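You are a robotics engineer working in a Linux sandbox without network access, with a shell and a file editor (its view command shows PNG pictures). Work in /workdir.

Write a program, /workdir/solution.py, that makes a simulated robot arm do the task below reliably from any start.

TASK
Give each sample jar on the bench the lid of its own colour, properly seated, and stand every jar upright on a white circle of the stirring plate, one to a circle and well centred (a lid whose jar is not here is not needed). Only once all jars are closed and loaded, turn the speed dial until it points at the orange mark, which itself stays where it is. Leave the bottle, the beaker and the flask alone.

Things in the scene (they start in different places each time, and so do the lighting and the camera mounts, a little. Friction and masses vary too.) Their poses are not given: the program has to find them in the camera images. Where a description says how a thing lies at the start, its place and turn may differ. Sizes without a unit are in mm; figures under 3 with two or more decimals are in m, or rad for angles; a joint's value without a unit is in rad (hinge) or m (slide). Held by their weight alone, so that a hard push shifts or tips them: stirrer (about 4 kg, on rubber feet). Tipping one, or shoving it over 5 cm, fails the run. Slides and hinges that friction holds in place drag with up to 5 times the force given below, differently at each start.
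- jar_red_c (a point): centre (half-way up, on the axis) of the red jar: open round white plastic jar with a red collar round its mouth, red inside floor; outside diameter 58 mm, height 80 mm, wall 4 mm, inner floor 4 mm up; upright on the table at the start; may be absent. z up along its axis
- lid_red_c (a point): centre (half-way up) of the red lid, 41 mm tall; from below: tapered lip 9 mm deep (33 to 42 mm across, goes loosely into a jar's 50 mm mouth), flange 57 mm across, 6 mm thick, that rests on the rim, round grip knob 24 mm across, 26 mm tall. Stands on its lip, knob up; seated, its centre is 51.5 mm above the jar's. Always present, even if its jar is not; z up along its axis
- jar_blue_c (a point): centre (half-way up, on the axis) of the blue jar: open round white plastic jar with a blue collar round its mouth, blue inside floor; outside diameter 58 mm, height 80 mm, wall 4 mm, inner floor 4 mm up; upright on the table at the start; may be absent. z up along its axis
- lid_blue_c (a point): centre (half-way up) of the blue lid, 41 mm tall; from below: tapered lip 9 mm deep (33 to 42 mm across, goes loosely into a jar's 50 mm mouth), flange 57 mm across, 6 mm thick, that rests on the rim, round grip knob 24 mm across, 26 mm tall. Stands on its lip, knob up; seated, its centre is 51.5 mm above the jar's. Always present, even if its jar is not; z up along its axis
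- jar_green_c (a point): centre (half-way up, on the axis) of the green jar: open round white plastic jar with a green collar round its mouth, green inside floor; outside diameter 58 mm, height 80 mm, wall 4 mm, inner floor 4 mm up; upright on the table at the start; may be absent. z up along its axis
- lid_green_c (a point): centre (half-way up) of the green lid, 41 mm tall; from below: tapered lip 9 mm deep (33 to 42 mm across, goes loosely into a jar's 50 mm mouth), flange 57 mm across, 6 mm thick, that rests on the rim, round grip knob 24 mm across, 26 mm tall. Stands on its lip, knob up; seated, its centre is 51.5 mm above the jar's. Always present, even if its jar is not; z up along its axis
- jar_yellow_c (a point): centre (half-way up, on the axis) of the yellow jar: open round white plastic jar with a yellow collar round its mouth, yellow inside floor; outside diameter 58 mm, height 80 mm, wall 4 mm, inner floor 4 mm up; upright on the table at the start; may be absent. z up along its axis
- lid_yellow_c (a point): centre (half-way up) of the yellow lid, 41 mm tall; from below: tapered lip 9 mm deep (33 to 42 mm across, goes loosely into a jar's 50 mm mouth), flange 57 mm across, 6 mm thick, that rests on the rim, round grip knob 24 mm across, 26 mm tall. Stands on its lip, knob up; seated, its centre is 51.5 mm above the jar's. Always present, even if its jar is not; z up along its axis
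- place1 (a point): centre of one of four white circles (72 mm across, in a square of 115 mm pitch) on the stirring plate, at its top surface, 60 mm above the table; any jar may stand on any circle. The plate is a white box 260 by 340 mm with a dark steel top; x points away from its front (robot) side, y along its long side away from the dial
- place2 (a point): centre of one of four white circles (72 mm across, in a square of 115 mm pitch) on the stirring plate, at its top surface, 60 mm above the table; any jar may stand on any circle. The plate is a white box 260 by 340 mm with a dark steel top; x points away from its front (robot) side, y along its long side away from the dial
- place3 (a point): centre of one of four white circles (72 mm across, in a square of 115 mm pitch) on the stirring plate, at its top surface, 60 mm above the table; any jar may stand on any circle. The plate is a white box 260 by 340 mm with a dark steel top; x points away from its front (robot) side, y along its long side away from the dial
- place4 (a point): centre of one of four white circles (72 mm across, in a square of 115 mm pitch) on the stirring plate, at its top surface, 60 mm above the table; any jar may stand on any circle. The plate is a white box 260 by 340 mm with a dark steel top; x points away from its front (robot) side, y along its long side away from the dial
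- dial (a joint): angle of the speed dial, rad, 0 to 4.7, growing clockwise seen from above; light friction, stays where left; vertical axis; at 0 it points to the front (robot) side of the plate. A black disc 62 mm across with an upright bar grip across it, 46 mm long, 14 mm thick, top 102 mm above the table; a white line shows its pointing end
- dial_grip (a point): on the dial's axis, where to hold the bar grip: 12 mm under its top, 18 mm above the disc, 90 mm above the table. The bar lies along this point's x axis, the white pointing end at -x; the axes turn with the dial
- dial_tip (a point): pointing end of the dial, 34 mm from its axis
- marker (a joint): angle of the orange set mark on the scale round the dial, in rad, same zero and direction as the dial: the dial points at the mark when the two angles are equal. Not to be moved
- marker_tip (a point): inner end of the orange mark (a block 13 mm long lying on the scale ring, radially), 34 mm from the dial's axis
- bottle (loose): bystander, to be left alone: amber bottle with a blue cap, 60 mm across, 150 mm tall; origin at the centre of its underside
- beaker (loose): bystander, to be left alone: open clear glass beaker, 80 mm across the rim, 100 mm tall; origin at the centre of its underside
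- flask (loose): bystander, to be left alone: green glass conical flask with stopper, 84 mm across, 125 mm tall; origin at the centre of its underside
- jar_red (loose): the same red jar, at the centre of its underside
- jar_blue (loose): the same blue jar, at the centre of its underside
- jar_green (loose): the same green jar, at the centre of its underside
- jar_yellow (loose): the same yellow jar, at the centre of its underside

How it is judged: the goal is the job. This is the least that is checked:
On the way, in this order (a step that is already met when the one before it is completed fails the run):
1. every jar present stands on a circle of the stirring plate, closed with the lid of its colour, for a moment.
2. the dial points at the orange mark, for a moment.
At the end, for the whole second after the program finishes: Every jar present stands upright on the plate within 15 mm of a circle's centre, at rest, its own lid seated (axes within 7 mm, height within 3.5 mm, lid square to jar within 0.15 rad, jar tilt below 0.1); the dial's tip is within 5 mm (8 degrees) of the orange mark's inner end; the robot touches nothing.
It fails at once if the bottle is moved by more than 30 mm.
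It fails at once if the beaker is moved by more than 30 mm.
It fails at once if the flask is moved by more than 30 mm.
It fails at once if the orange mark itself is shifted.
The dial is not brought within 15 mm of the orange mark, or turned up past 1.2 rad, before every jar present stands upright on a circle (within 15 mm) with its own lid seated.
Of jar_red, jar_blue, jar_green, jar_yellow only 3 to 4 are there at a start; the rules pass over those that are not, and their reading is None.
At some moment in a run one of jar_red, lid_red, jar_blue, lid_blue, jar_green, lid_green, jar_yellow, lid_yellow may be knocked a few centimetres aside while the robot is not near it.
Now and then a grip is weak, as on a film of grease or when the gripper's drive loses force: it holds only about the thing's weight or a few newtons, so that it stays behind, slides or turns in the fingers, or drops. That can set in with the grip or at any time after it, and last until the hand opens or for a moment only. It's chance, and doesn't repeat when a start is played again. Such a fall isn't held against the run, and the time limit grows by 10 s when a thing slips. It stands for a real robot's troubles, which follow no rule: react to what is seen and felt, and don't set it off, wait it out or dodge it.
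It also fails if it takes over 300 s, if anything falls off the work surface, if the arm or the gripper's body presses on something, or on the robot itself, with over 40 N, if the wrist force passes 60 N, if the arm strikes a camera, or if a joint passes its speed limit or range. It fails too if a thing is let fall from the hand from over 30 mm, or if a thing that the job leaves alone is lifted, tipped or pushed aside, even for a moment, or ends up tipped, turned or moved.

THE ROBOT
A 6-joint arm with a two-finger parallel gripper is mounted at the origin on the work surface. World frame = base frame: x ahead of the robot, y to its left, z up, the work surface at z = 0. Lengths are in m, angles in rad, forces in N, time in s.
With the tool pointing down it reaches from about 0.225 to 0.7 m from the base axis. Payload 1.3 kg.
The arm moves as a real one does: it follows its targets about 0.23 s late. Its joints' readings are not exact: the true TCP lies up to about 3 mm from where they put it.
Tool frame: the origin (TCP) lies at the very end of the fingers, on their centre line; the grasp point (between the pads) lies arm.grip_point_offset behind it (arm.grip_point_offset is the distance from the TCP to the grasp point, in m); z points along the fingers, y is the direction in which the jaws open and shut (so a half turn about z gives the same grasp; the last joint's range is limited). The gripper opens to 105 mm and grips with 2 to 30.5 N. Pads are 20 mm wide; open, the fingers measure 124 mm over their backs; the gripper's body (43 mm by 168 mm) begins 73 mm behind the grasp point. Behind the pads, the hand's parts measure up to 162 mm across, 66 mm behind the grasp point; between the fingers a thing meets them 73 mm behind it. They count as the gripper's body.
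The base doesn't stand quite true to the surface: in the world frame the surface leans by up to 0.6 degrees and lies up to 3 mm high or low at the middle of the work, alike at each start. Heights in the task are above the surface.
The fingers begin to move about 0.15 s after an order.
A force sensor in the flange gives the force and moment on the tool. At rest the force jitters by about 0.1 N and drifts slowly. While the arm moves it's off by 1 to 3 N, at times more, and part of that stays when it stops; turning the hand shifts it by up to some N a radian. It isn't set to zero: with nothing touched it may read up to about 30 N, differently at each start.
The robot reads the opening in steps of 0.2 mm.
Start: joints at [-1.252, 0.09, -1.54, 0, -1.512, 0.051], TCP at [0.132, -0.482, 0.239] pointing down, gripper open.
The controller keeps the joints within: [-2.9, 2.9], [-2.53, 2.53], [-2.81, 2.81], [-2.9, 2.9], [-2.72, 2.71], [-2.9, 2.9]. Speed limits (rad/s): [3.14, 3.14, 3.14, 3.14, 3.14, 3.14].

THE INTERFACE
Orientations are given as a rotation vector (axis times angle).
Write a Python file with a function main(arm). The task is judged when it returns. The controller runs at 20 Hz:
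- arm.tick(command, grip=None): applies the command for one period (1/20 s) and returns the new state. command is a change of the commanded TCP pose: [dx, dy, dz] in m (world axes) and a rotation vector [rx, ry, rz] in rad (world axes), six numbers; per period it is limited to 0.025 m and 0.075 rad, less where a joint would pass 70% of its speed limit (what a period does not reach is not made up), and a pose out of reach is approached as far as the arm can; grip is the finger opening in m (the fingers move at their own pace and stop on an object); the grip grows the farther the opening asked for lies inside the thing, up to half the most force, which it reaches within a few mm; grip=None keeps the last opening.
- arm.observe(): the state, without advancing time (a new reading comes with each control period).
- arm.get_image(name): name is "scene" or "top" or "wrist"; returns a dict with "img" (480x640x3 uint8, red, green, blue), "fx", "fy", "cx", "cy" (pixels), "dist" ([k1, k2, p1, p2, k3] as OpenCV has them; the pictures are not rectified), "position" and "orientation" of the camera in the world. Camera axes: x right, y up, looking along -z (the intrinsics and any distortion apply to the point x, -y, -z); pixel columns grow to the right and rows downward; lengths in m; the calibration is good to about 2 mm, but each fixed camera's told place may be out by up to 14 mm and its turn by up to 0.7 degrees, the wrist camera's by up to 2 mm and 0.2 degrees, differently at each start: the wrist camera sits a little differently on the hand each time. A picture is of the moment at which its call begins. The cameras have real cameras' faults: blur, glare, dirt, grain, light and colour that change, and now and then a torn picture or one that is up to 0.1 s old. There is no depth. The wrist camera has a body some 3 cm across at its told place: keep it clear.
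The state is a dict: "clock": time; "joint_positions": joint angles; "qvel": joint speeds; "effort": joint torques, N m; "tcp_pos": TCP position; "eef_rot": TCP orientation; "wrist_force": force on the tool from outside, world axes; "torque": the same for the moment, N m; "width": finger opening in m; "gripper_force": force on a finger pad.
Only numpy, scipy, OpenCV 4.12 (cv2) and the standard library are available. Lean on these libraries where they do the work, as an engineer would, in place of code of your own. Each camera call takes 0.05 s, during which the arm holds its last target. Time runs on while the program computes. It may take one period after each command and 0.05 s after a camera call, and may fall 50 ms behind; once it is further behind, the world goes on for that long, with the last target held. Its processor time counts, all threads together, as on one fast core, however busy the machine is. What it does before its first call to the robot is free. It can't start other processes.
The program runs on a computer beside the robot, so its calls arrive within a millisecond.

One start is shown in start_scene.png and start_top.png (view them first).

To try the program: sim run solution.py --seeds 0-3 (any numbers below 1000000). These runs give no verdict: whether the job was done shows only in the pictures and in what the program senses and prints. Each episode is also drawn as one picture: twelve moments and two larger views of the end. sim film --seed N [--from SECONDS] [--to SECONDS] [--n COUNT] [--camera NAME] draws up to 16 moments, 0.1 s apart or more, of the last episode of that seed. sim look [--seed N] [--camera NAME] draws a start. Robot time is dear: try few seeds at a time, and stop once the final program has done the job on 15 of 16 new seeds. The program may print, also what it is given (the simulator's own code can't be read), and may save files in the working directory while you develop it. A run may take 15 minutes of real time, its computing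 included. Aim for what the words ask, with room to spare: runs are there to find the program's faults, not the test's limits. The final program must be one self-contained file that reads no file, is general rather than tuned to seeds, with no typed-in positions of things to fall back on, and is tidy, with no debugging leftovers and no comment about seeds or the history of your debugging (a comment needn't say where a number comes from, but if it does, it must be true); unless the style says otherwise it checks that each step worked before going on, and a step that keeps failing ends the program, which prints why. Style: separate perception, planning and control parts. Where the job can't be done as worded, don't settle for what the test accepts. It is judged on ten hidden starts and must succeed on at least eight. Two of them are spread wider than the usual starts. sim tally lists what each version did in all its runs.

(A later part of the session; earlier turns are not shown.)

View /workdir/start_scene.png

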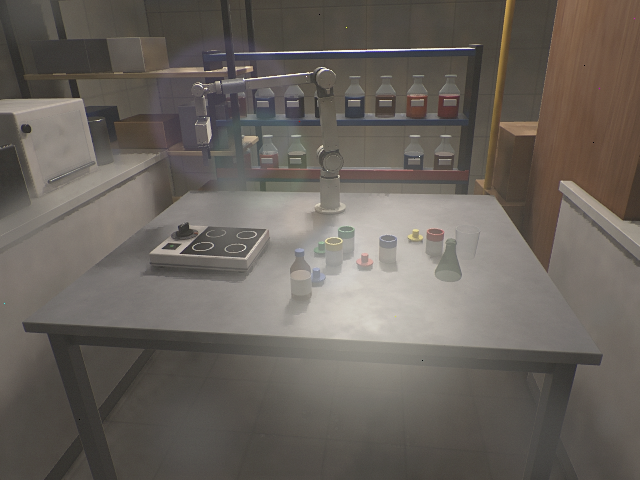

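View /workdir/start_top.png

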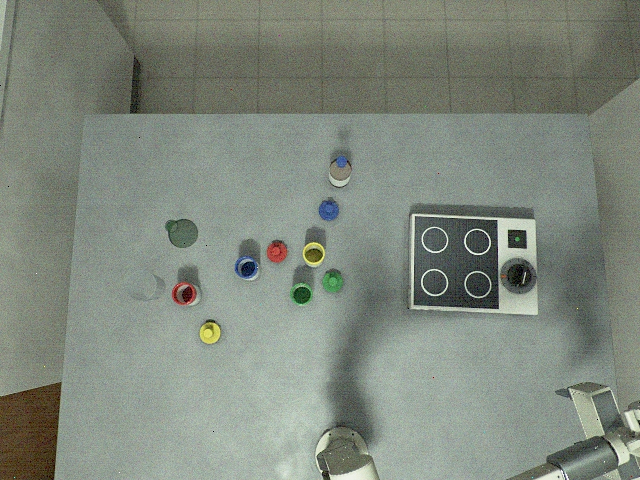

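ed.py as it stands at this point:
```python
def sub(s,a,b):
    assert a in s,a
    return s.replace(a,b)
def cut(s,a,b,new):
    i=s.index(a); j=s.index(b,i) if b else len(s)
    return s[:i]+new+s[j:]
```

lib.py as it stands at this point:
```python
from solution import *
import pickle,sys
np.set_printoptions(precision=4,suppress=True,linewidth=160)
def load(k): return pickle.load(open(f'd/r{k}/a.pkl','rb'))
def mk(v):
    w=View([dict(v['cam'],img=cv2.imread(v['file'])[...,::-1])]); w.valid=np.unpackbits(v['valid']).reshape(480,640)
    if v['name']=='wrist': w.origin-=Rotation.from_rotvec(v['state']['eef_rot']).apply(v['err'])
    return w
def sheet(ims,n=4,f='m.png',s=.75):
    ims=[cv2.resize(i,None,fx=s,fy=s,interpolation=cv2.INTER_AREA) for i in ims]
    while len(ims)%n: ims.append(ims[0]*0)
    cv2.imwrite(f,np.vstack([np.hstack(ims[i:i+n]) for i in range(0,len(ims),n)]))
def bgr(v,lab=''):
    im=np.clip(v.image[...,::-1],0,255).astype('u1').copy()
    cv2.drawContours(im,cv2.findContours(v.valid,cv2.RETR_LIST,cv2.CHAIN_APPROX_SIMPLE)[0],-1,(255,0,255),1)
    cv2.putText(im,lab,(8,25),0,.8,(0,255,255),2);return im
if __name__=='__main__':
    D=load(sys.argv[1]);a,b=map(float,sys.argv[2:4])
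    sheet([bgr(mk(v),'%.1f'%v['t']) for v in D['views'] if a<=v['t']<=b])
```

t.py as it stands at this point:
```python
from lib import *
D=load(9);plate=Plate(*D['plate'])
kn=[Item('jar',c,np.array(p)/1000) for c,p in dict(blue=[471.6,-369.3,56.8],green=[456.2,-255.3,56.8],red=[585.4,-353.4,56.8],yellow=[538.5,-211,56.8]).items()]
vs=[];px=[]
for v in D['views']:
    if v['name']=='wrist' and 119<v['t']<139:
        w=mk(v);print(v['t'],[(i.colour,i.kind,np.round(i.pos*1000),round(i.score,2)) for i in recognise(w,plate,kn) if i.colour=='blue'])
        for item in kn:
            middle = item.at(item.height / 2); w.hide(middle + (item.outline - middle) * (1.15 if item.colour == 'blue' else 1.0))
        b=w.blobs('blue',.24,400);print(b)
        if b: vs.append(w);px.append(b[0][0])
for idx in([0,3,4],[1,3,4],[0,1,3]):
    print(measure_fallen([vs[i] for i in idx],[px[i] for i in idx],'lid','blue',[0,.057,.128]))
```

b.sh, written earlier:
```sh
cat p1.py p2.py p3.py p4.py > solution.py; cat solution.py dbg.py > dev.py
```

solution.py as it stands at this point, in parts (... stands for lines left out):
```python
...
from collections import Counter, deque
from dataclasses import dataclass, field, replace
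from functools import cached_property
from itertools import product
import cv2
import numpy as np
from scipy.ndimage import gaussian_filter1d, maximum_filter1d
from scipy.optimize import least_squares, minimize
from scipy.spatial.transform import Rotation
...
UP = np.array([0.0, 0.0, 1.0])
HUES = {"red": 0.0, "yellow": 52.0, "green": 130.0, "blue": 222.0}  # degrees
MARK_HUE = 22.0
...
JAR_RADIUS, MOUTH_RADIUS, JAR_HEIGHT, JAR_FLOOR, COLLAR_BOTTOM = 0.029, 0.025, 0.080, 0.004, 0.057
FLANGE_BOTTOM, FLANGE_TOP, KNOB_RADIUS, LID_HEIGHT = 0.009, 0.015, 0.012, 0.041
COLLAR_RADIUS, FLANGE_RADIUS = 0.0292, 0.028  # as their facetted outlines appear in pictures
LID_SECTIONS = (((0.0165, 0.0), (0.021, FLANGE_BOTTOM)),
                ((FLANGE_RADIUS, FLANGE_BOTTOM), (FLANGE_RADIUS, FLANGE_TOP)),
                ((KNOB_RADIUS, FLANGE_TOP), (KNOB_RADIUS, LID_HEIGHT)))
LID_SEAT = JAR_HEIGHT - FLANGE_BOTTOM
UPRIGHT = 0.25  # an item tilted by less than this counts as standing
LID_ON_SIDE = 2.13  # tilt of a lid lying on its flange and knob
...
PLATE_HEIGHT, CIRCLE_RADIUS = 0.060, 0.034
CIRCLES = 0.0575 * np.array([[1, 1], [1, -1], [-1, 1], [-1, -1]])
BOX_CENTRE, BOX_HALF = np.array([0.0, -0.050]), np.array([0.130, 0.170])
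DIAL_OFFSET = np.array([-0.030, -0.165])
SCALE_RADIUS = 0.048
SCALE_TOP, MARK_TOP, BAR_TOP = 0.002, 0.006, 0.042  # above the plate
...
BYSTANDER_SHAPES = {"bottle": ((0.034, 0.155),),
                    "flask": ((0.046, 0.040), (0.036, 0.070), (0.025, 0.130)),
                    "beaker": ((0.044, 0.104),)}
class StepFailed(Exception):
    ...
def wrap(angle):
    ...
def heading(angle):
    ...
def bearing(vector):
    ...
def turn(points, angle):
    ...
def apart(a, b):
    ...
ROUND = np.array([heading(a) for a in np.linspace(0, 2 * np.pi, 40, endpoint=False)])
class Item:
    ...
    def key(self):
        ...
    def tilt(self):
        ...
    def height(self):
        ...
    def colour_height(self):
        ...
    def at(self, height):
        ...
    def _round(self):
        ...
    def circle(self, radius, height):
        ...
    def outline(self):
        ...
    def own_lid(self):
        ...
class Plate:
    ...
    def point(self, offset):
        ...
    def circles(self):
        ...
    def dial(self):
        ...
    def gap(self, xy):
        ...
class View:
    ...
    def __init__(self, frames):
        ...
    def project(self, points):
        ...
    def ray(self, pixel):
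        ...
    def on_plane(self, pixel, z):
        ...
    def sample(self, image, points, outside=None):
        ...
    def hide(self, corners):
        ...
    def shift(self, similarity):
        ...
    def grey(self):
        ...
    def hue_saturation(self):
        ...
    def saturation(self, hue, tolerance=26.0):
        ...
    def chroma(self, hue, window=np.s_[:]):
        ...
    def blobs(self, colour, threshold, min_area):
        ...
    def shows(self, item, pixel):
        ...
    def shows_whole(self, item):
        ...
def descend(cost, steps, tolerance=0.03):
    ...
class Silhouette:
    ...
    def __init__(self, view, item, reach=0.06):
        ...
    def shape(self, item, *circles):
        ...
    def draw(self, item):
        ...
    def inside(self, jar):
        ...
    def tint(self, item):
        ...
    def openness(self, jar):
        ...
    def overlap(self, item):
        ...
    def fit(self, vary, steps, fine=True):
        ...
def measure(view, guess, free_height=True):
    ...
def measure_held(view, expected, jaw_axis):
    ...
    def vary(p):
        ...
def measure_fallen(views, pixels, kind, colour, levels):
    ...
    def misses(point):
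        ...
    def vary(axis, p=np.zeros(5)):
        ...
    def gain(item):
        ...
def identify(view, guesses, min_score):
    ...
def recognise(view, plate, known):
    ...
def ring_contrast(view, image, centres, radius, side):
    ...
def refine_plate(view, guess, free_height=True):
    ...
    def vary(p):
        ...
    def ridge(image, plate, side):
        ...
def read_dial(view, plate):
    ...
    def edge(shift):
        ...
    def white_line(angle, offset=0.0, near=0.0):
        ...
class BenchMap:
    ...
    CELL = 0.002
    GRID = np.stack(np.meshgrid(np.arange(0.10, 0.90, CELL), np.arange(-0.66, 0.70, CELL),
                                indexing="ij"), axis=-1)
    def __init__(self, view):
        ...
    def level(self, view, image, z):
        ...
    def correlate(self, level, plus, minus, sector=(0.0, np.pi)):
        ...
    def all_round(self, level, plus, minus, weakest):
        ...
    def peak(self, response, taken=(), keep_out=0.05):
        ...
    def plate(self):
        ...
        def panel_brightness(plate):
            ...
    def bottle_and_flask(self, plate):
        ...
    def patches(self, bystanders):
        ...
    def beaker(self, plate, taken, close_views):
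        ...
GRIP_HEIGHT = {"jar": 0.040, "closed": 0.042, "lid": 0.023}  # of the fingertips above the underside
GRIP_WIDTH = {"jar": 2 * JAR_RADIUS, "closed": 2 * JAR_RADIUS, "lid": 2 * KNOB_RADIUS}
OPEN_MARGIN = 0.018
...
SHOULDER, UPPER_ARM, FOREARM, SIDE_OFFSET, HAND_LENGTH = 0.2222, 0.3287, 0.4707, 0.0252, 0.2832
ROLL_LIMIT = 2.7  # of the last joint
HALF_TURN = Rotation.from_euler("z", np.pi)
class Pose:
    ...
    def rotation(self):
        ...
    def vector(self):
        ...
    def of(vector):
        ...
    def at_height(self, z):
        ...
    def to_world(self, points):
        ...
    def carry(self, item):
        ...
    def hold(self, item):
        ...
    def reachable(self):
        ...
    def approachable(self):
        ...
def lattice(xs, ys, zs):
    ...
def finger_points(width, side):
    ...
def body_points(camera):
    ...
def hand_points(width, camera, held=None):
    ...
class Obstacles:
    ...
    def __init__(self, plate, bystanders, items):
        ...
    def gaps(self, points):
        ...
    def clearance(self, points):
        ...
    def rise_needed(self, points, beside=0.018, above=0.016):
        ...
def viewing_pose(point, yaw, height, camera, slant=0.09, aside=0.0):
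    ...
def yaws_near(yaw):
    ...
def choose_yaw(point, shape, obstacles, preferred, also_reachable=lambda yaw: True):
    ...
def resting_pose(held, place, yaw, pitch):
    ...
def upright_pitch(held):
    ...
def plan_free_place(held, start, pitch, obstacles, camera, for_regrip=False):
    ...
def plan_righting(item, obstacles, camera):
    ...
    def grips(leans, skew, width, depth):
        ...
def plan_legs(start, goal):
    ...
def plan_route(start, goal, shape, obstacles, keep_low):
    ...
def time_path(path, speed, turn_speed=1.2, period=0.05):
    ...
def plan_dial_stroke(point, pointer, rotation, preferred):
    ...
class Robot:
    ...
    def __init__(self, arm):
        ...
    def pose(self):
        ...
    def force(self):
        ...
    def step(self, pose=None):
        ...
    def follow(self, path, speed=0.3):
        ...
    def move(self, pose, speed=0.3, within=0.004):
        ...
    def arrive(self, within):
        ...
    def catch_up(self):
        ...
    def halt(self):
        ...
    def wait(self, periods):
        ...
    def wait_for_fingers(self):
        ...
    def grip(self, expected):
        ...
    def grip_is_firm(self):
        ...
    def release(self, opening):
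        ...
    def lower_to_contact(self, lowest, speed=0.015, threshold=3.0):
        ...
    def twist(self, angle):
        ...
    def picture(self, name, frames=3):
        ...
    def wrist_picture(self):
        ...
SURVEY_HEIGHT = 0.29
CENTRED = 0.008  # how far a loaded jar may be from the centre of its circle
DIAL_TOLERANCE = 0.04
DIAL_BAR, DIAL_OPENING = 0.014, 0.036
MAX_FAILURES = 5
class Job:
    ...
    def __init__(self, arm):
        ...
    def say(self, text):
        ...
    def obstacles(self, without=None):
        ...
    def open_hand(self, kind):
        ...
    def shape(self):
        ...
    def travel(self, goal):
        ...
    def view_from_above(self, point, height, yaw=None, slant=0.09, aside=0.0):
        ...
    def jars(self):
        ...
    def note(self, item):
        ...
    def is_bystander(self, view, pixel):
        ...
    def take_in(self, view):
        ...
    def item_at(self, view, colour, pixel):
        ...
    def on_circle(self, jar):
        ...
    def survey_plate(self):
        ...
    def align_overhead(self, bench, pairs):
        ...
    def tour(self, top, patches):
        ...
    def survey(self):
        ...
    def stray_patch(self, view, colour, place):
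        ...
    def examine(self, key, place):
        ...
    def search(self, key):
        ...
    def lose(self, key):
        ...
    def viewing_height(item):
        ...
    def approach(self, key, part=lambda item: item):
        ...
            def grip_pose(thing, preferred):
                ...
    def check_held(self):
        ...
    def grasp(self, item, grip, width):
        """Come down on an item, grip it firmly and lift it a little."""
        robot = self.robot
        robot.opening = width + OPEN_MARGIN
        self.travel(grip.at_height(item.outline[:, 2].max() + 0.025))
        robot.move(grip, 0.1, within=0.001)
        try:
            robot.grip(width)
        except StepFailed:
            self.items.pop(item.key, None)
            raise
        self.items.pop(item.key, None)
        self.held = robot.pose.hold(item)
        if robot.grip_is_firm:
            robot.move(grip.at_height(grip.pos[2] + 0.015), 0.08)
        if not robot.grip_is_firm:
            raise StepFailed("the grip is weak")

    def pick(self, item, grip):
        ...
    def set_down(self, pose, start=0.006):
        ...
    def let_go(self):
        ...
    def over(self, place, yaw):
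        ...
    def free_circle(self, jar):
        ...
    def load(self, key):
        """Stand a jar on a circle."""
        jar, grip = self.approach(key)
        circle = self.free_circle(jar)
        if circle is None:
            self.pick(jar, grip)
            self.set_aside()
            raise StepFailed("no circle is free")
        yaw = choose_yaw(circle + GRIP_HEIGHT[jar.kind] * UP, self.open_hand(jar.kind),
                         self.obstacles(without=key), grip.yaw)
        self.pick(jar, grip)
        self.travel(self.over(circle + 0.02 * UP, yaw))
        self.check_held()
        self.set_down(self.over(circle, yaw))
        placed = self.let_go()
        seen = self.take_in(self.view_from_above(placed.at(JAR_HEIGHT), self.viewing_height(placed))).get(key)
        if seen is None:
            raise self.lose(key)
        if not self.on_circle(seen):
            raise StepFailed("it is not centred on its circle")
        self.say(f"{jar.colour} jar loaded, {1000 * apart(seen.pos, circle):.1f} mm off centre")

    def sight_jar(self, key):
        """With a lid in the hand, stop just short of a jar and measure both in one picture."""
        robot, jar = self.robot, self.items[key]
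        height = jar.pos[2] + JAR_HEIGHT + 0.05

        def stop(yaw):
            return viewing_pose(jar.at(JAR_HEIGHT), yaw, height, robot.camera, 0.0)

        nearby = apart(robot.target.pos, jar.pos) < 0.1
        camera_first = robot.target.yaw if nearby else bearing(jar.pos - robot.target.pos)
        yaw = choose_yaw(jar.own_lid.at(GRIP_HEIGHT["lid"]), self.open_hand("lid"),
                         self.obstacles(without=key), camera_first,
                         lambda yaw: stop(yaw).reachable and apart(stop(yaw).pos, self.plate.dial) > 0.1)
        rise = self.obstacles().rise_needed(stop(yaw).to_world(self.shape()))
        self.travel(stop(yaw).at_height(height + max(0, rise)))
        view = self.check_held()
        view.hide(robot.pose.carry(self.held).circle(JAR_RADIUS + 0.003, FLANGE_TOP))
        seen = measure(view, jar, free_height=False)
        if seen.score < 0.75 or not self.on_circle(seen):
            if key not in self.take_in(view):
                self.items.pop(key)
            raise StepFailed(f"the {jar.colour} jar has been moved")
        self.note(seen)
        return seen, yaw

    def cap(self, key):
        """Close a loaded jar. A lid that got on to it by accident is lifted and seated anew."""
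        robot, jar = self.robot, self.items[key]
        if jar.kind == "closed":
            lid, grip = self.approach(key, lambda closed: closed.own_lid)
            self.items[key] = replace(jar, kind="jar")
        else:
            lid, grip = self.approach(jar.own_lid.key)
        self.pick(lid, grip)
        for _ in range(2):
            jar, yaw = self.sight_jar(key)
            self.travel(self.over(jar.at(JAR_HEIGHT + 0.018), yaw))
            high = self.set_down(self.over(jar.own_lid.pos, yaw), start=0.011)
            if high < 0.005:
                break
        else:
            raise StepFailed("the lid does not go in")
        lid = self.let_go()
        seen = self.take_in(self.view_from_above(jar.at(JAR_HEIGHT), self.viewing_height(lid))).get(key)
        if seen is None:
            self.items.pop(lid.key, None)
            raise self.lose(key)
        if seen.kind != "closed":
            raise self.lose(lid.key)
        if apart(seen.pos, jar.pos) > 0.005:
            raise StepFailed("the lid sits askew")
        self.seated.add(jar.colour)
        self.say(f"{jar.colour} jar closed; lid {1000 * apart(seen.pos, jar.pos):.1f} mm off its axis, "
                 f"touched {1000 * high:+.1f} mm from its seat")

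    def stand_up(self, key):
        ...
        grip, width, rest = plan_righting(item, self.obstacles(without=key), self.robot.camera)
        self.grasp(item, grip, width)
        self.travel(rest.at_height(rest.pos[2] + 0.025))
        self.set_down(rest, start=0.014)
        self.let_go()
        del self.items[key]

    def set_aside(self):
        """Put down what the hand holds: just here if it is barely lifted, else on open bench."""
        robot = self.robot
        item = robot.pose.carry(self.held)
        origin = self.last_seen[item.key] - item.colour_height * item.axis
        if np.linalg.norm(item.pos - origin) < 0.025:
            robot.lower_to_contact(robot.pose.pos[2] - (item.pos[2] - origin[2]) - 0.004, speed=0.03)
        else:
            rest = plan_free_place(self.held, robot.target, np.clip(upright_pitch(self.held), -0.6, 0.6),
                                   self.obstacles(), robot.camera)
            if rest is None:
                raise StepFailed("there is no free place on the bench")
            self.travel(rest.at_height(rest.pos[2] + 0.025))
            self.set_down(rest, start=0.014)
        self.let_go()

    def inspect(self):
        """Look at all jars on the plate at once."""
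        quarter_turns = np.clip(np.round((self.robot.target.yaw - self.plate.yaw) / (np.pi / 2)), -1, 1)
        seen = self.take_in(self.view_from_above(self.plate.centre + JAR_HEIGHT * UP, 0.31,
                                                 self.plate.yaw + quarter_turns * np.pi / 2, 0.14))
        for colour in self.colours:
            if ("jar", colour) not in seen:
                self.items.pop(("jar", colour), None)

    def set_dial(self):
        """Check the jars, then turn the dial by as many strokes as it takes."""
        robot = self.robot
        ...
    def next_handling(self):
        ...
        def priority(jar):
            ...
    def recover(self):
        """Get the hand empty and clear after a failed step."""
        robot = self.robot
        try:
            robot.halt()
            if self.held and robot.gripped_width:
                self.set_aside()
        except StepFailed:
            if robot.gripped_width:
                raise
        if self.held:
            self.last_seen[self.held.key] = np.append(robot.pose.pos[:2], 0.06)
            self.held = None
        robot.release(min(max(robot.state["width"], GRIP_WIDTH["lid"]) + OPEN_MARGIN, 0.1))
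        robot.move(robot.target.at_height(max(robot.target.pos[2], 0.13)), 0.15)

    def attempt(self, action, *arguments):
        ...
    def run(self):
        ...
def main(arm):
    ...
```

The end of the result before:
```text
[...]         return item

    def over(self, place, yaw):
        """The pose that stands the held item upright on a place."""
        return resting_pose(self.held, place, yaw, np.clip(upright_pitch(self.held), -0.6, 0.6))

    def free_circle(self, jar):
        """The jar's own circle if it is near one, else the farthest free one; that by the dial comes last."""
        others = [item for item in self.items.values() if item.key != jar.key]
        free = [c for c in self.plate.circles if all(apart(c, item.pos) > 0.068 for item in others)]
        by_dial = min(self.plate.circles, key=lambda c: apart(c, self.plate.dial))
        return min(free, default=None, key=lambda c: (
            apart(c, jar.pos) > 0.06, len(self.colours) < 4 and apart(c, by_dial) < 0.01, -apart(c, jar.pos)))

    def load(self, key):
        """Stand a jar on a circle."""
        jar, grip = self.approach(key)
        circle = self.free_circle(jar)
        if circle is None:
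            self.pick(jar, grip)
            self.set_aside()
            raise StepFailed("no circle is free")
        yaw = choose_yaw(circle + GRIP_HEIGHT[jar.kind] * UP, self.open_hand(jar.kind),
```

```bash
cd /workdir; python3 - <<'E'
from ed import *
s=open('p4.py').read()
s=sub(s,"robot, jar = self.robot, self.items[key]\n        if jar.kind","jar = self.items[key]\n        if jar.kind")
s=sub(s,'''            self.pick(jar, grip)
            self.set_aside()
            raise StepFailed("no circle is free")
''','''            in_the_way = [item for item in self.items.values() if item.key != key and item.tilt < UPRIGHT
                          and item.pos[2] > PLATE_HEIGHT / 2 and (item.kind == "lid" or not self.on_circle(item))]
            if in_the_way:
                self.pick(*self.approach(in_the_way[0].key))
                self.set_aside()
            raise StepFailed("no circle was free")
''')
s=cut(s,"    def set_aside(","    def inspect",'''    def set_aside(self):
        """Stand the held item on open bench."""
        robot = self.robot
        rest = plan_free_place(self.held, robot.target, np.clip(upright_pitch(self.held), -0.6, 0.6),
                               self.obstacles(), robot.camera)
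        if rest is None:
            raise StepFailed("there is no free place on the bench")
        self.travel(rest.at_height(rest.pos[2] + 0.025))
        self.set_down(rest, start=0.014)
        self.let_go()

    def put_back(self):
        """Put the held item down where it was if it has barely been lifted, else set it aside."""
        robot = self.robot
        item = robot.pose.carry(self.held)
        lift = item.at(item.colour_height) - self.last_seen[item.key]
        if np.linalg.norm(lift) < 0.025:
            robot.lower_to_contact(robot.pose.pos[2] - lift[2] - 0.004, speed=0.03)
            self.let_go()
        else:
            self.set_aside()

''')
s=sub(s,"            if self.held and robot.gripped_width:\n                self.set_aside()","            if self.held and robot.gripped_width:\n                self.put_back()")
s=sub(s,'''        try:
            robot.grip(width)
        except StepFailed:
            self.items.pop(item.key, None)
            raise
        self.items.pop(item.key, None)
''','''        self.items.pop(item.key, None)
        robot.grip(width)
''')
open('p4.py','w').write(s)
E
sh b.sh; python3 -m pyflakes solution.py; md5sum solution.py; sim run solution.py --seeds 200-207 | tee runA.txt
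```

```text
3e377758c144e90e1988f85d5a1509b9  solution.py
seed 200: ran (122.08 s, 0.58 s of it while the program computed)
  peaks (forces smoothed over 0.04 s; joint_speed as a share of its limit): {'wrist_N': 9.91, 'joint_speed': 0.49}
  printed:
      15.3 s  jars found: yellow, blue, green
      29.1 s  yellow jar loaded, 0.6 mm off centre
      42.5 s  green jar loaded, 0.7 mm off centre
      56.4 s  blue jar loaded, 0.5 mm off centre
      72.9 s  yellow jar closed; lid 1.4 mm off its axis, touched +0.4 mm from its seat
      88.3 s  green jar closed; lid 1.0 mm off its axis, touched +1.9 mm from its seat
     105.1 s  blue jar closed; lid 0.9 mm off its axis, touched -0.4 mm from its seat
     108.3 s  dial at 0.332 rad, mark at 2.839 rad
     118.4 s  dial at 2.841 rad, mark at 2.841 rad
     120.6 s  done: all jars are closed and loaded, and the dial is at the mark
seed 201: ran (156.36 s, 0.71 s of it while the program computed)
  peaks (forces smoothed over 0.04 s; joint_speed as a share of its limit): {'wrist_N': 8.05, 'joint_speed': 0.49}
  printed:
      19.0 s  jars found: blue, green, yellow, red
      32.9 s  blue jar loaded, 1.2 mm off centre
      47.3 s  yellow jar loaded, 0.9 mm off centre
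      62.2 s  green jar loaded, 1.3 mm off centre
      77.1 s  red jar loaded, 0.3 mm off centre
      93.8 s  blue jar closed; lid 0.9 mm off its axis, touched +1.5 mm from its seat
     110.3 s  yellow jar closed; lid 1.5 mm off its axis, touched -4.0 mm from its seat
     125.6 s  green jar closed; lid 1.5 mm off its axis, touched +1.9 mm from its seat
     141.9 s  red jar closed; lid 1.2 mm off its axis, touched +1.3 mm from its seat
     145.1 s  dial at 0.476 rad, mark at 1.469 rad
     153.2 s  dial at 1.446 rad, mark at 1.471 rad
     154.9 s  done: all jars are closed and loaded, and the dial is at the mark
seed 202: ran (205.79 s, 0.74 s of it while the program computed)
  peaks (forces smoothed over 0.04 s; joint_speed as a share of its limit): {'wrist_N': 7.02, 'joint_speed': 0.46}
  printed:
      18.5 s  jars found: green, red, yellow, blue
      36.0 s  green jar loaded, 1.0 mm off centre
      53.5 s  red jar loaded, 1.0 mm off centre
      63.3 s  load yellow jar: the yellow closed slid in the fingers
      72.6 s  load yellow jar: the yellow closed slid in the fingers
      90.1 s  yellow jar loaded, 0.7 mm off centre
     107.4 s  blue jar loaded, 0.7 mm off centre
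     113.5 s  cap red jar: the grip is weak
     132.5 s  red jar closed; lid 1.3 mm off its axis, touched +2.1 mm from its seat
     152.0 s  green jar closed; lid 1.0 mm off its axis, touched -0.8 mm from its seat
     166.9 s  blue jar closed; lid 1.0 mm off its axis, touched -2.0 mm from its seat
     171.2 s  cap yellow jar: the fingers closed to 4 mm, not 24 mm
     179.2 s  cap yellow jar: the fingers closed to 4 mm, not 24 mm
     187.4 s  cap yellow jar: the fingers closed to 4 mm, not 24 mm
     195.3 s  cap yellow jar: the fingers closed to 4 mm, not 24 mm
     203.3 s  cap yellow jar: the fingers closed to 4 mm, not 24 mm
     204.5 s  giving up, cap yellow jar: the fingers closed to 4 mm, not 24 mm
seed 203: ran (132.94 s, 0.59 s of it while the program computed)
  peaks (forces smoothed over 0.04 s; joint_speed as a share of its limit): {'wrist_N': 6.47, 'joint_speed': 0.52}
  printed:
      22.1 s  jars found: red, yellow, blue
      38.9 s  yellow jar loaded, 1.9 mm off centre
      53.6 s  red jar loaded, 0.9 mm off centre
      68.8 s  blue jar loaded, 1.0 mm off centre
      85.1 s  yellow jar closed; lid 1.1 mm off its axis, touched +2.2 mm from its seat
     100.3 s  blue jar closed; lid 1.1 mm off its axis, touched +2.5 mm from its seat
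     117.4 s  red jar closed; lid 1.3 mm off its axis, touched +1.7 mm from its seat
     120.6 s  dial at 0.426 rad, mark at 1.895 rad
     129.8 s  dial at 1.897 rad, mark at 1.895 rad
     131.5 s  done: all jars are closed and loaded, and the dial is at the mark
seed 204: ran (141.79 s, 0.59 s of it while the program computed)
  peaks (forces smoothed over 0.04 s; joint_speed as a share of its limit): {'wrist_N': 14.52, 'joint_speed': 0.46}
  printed:
      18.1 s  jars found: green, red, blue
      34.6 s  blue jar loaded, 1.4 mm off centre
      50.2 s  green jar loaded, 1.0 mm off centre
      52.8 s  load red jar: the red jar is not where it should be
      71.4 s  red jar loaded, 0.8 mm off centre
      89.4 s  blue jar closed; lid 0.6 mm off its axis, touched +0.8 mm from its seat
     106.6 s  red jar closed; lid 0.7 mm off its axis, touched +1.7 mm from its seat
     123.5 s  green jar closed; lid 1.1 mm off its axis, touched +1.7 mm from its seat
     127.1 s  dial at 0.285 rad, mark at 2.496 rad
     137.7 s  dial at 2.498 rad, mark at 2.493 rad
     140.3 s  done: all jars are closed and loaded, and the dial is at the mark
seed 205: ran (125.62 s, 0.57 s of it while the program computed)
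  peaks (forces smoothed over 0.04 s; joint_speed as a share of its limit): {'wrist_N': 12.84, 'joint_speed': 0.51}
  printed:
      18.0 s  jars found: blue, red, green
      32.0 s  blue jar loaded, 0.2 mm off centre
      46.6 s  red jar loaded, 0.6 mm off centre
      61.7 s  green jar loaded, 0.9 mm off centre
      76.9 s  blue jar closed; lid 1.3 mm off its axis, touched +0.7 mm from its seat
      92.6 s  red jar closed; lid 1.3 mm off its axis, touched +1.2 mm from its seat
     108.4 s  green jar closed; lid 1.2 mm off its axis, touched +0.6 mm from its seat
     111.7 s  dial at 0.167 rad, mark at 2.498 rad
     122.2 s  dial at 2.490 rad, mark at 2.506 rad
     124.2 s  done: all jars are closed and loaded, and the dial is at the mark
seed 206: ran (169.94 s, 0.64 s of it while the program computed)
  peaks (forces smoothed over 0.04 s; joint_speed as a share of its limit): {'wrist_N': 11.11, 'joint_speed': 0.51}
  printed:
      18.0 s  jars found: blue, yellow, green, red
      32.5 s  blue jar loaded, 0.5 mm off centre
      47.0 s  yellow jar loaded, 1.4 mm off centre
      61.6 s  red jar loaded, 1.0 mm off centre
      76.6 s  green jar loaded, 0.9 mm off centre
      93.7 s  blue jar closed; lid 1.2 mm off its axis, touched +0.6 mm from its seat
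     109.6 s  yellow jar closed; lid 1.4 mm off its axis, touched +2.1 mm from its seat
     121.8 s  green jar loaded, 0.5 mm off centre
     137.6 s  red jar closed; lid 1.2 mm off its axis, touched +1.4 mm from its seat
     153.2 s  green jar closed; lid 1.2 mm off its axis, touched +1.9 mm from its seat
     156.3 s  dial at 0.272 rad, mark at 2.527 rad
     166.5 s  dial at 2.501 rad, mark at 2.529 rad
     168.5 s  done: all jars are closed and loaded, and the dial is at the mark
seed 207: ran (135.16 s, 0.61 s of it while the program computed)
  peaks (forces smoothed over 0.04 s; joint_speed as a share of its limit): {'wrist_N': 14.54, 'joint_speed': 0.47}
  printed:
      20.7 s  jars found: blue, yellow, red
      38.6 s  blue jar loaded, 1.4 mm off centre
      53.5 s  yellow jar loaded, 0.8 mm off centre
      69.4 s  red jar loaded, 0.6 mm off centre
      85.7 s  blue jar closed; lid 0.8 mm off its axis, touched +0.7 mm from its seat
     101.0 s  yellow jar closed; lid 1.5 mm off its axis, touched +2.6 mm from its seat
     117.5 s  red jar closed; lid 1.1 mm off its axis, touched +0.7 mm from its seat
     121.1 s  dial at 0.145 rad, mark at 2.551 rad
     131.8 s  dial at 2.548 rad, mark at 2.557 rad
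     133.7 s  done: all jars are closed and loaded, and the dial is at the mark
seed 200 drawn, picture: /workdir/pics/film_23_200.png
seed 201 drawn, picture: /workdir/pics/film_23_201.png
seed 202 drawn, picture: /workdir/pics/film_23_202.png
seed 203 drawn, picture: /workdir/pics/film_23_203.png
seed 204 drawn, picture: /workdir/pics/film_23_204.png
seed 205 drawn, picture: /workdir/pics/film_23_205.png
seed 206 drawn, picture: /workdir/pics/film_23_206.png
seed 207 drawn, picture: /workdir/pics/film_23_207.png
8 run
```

```bash
cd /workdir; cat > stop.py <<'E'

_s3=Robot.step
def _st3(self,pose=None):
    if self.state['clock']>92: raise RuntimeError('stop')
    _s3(self,pose)
Robot.step=_st3
E
cat dev.py stop.py > dev2.py; sim run dev2.py --seeds 202 | grep -E 'run |s  '; grep 'tint y-jar' d/r14/v.txt; python3 lib.py 14 10 92
```

View /workdir/m.png

```text
      21.7 s  jars found: green, red, yellow, blue
      38.6 s  green jar loaded, 1.0 mm off centre
      56.1 s  red jar loaded, 1.0 mm off centre
      65.9 s  load yellow jar: the yellow closed slid in the fingers
      75.2 s  load yellow jar: the yellow closed slid in the fingers
    run 14 cam [-3.4406 -1.5458  0.    ] by {'bottle': array([ 0.8115, -0.0804]), 'flask': array([0.6412, 0.4194]), 'beaker': array([0.41 , 0.526])}
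      tint y-jar [580.8 217.8   0. ] tilt0.00 s0.94 0.53 -4 open 0.44
      tint y-jar [581.1 216.4   0. ] tilt0.00 s0.89 0.53 -4 open 0.14
      tint y-jar [580.8 216.1   0. ] tilt0.00 s0.94 0.49 -5 open 0.43
      tint y-jar [548.5 320.9   0. ] tilt0.00 s0.98 0.52 -6 open -0.11
      tint y-jar [581.2 216.3   0. ] tilt0.00 s0.95 0.51 -5 open 0.49
      tint y-jar [580.7 215.4   0. ] tilt0.00 s0.95 0.49 -4 open 0.61
      tint y-jar [581.3 216.8   0. ] tilt0.00 s0.94 0.48 -3 open 0.15
      tint y-jar [581.5 216.9   0. ] tilt0.00 s0.90 0.54 -3 open 0.14
      tint y-jar [581.1 217.4   0. ] tilt0.00 s0.93 0.49 -4 open 0.16
      tint y-jar [580.9 217.6   0. ] tilt0.00 s0.92 0.55 -3 open 0.15
```

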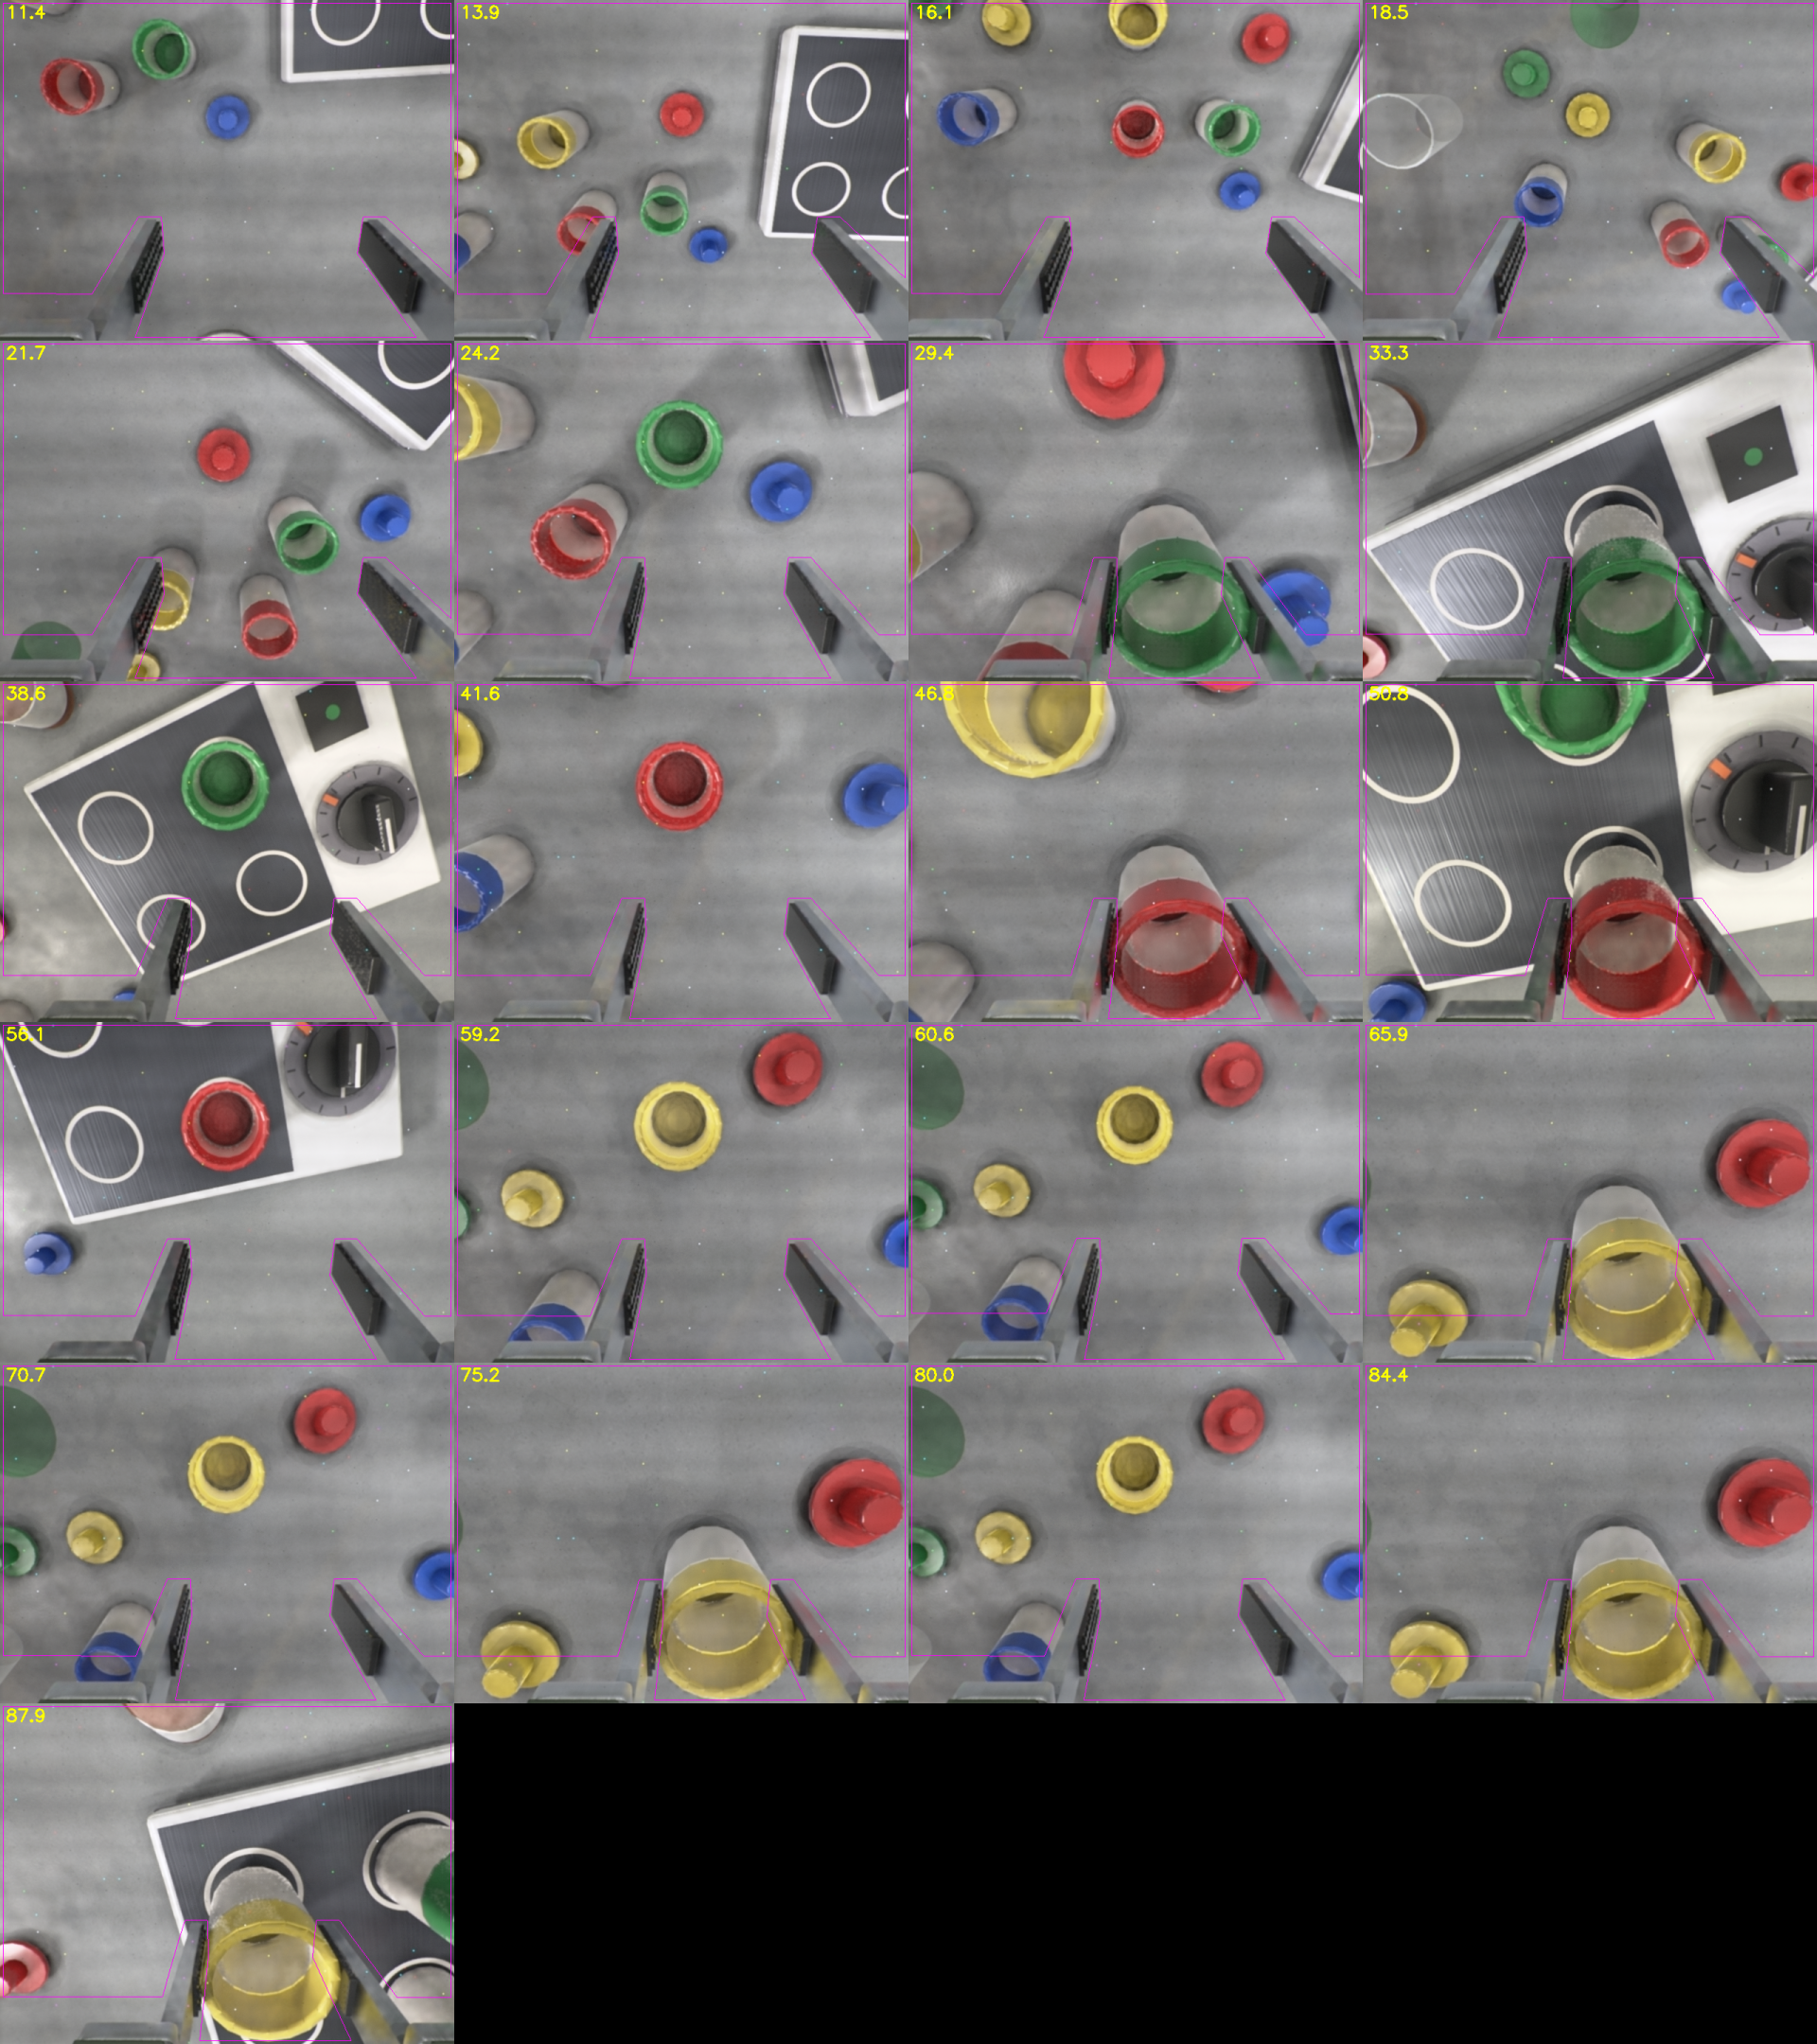

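```bash
cd /workdir; cat > t.py <<'E'
from lib import *
import re
rows=[]
for r in (2,3,4,5,6,8,9,10,11,12,13,14):
    D=load(r);closed={}
    L=open(f'd/r{r}/v.txt').read().split('\n')
    for l in L:
        m=re.match(r'([\d.]+) SAY (\w+) jar closed',l)
        if m: closed.setdefault(m[2],float(m[1]))
    for l in L:
        if ' recognise ' not in l: continue
        t=float(l.split()[0]);ms=re.findall(r'(\w)-(jar|closed) \[([^\]]*)\]',l)
        if not ms: continue
        v=mk(min(D['views'],key=lambda v:abs(v['t']-t)))
        for c,k,p in ms:
            c={n[0]:n for n in HUES}[c];it=Item('jar',c,np.array(p.split(),float)/1000)
            lab=t>=closed.get(c,1e9)-.1
            if k=='closed' and it.pos[2]<.01 and not(r==14 and c=='yellow'): continue
            it=measure(v,it,False);s=Silhouette(v,it)
            mouth=s.shape(it,(MOUTH_RADIUS,JAR_HEIGHT));rim=s.shape(it,(JAR_RADIUS-.001,JAR_HEIGHT))&~mouth;ins=s.inside(it)
            ch=lambda m:s.chroma[m*s.valid>0]
            if not len(ch(ins)):continue
            ang=np.degrees(np.arctan2(apart(v.origin,it.pos),v.origin[2]-it.pos[2]-.08))
            rows.append((r,t,c,lab,ang,s.openness(it),1-np.median(ch(ins))/np.median(ch(rim)),1-np.percentile(ch(ins),75)/np.median(ch(rim)),1-np.percentile(ch(ins),75)/np.percentile(ch(rim),75)))
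for j,n in ((5,'wall'),(6,'inside50'),(7,'inside75'),(8,'75/75')):
    o=sorted((x[j],x[0],x[1],x[2],int(x[4])) for x in rows if not x[3]);c=sorted((x[j],x[0],x[1],x[2],int(x[4])) for x in rows if x[3])
    f=lambda a:[(round(float(x[0]),2),*x[1:]) for x in a]
    print(n,len(o),len(c),'\n open low',f(o[:6]),'\n closed high',f(c[-6:]))
E
python3 t.py
```

```text
wall 303 128 
 open low [(0.14, 14, 60.6, 'yellow', 5), (0.15, 14, 80.0, 'yellow', 7), (0.15, 14, 59.2, 'yellow', 6), (0.16, 14, 70.7, 'yellow', 7), (0.32, 14, 41.6, 'red', 6), (0.35, 13, 72.8, 'yellow', 6)] 
 closed high [(0.14, 8, 255.3, 'green', 29), (0.17, 8, 221.6, 'red', 26), (0.25, 11, 139.4, 'green', 29), (0.26, 5, 147.1, 'yellow', 36), (0.3, 3, 118.0, 'green', 29), (0.33, 12, 119.6, 'green', 29)]
inside50 303 128 
 open low [(0.34, 14, 80.0, 'yellow', 7), (0.39, 14, 70.7, 'yellow', 7), (0.39, 14, 60.6, 'yellow', 5), (0.4, 13, 72.8, 'yellow', 6), (0.44, 14, 59.2, 'yellow', 6), (0.44, 14, 13.9, 'yellow', 27)] 
 closed high [(0.11, 5, 165.9, 'red', 5), (0.13, 4, 78.2, 'yellow', 5), (0.16, 11, 139.4, 'green', 29), (0.17, 3, 118.0, 'green', 29), (0.2, 12, 119.6, 'green', 29), (0.25, 5, 147.1, 'yellow', 36)]
inside75 303 128 
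 open low [(-0.04, 5, 148.9, 'red', 7), (0.24, 14, 80.0, 'yellow', 7), (0.24, 14, 59.2, 'yellow', 6), (0.25, 14, 70.7, 'yellow', 7), (0.26, 14, 60.6, 'yellow', 5), (0.3, 14, 13.9, 'yellow', 27)] 
 closed high [(-0.0, 6, 163.2, 'yellow', 5), (-0.0, 13, 152.5, 'yellow', 28), (0.0, 3, 118.0, 'red', 5), (0.0, 11, 139.4, 'green', 29), (0.02, 12, 119.6, 'green', 29), (0.02, 6, 180.3, 'red', 5)]
75/75 303 128 
 open low [(0.14, 5, 148.9, 'red', 7), (0.27, 14, 80.0, 'yellow', 7), (0.28, 14, 59.2, 'yellow', 6), (0.28, 14, 70.7, 'yellow', 7), (0.28, 14, 60.6, 'yellow', 5), (0.33, 14, 13.9, 'yellow', 27)] 
 closed high [(0.06, 8, 221.6, 'blue', 5), (0.07, 3, 118.0, 'red', 5), (0.07, 4, 78.2, 'yellow', 5), (0.11, 5, 165.9, 'red', 5), (0.11, 13, 152.5, 'yellow', 28), (0.13, 12, 119.6, 'green', 29)]
```

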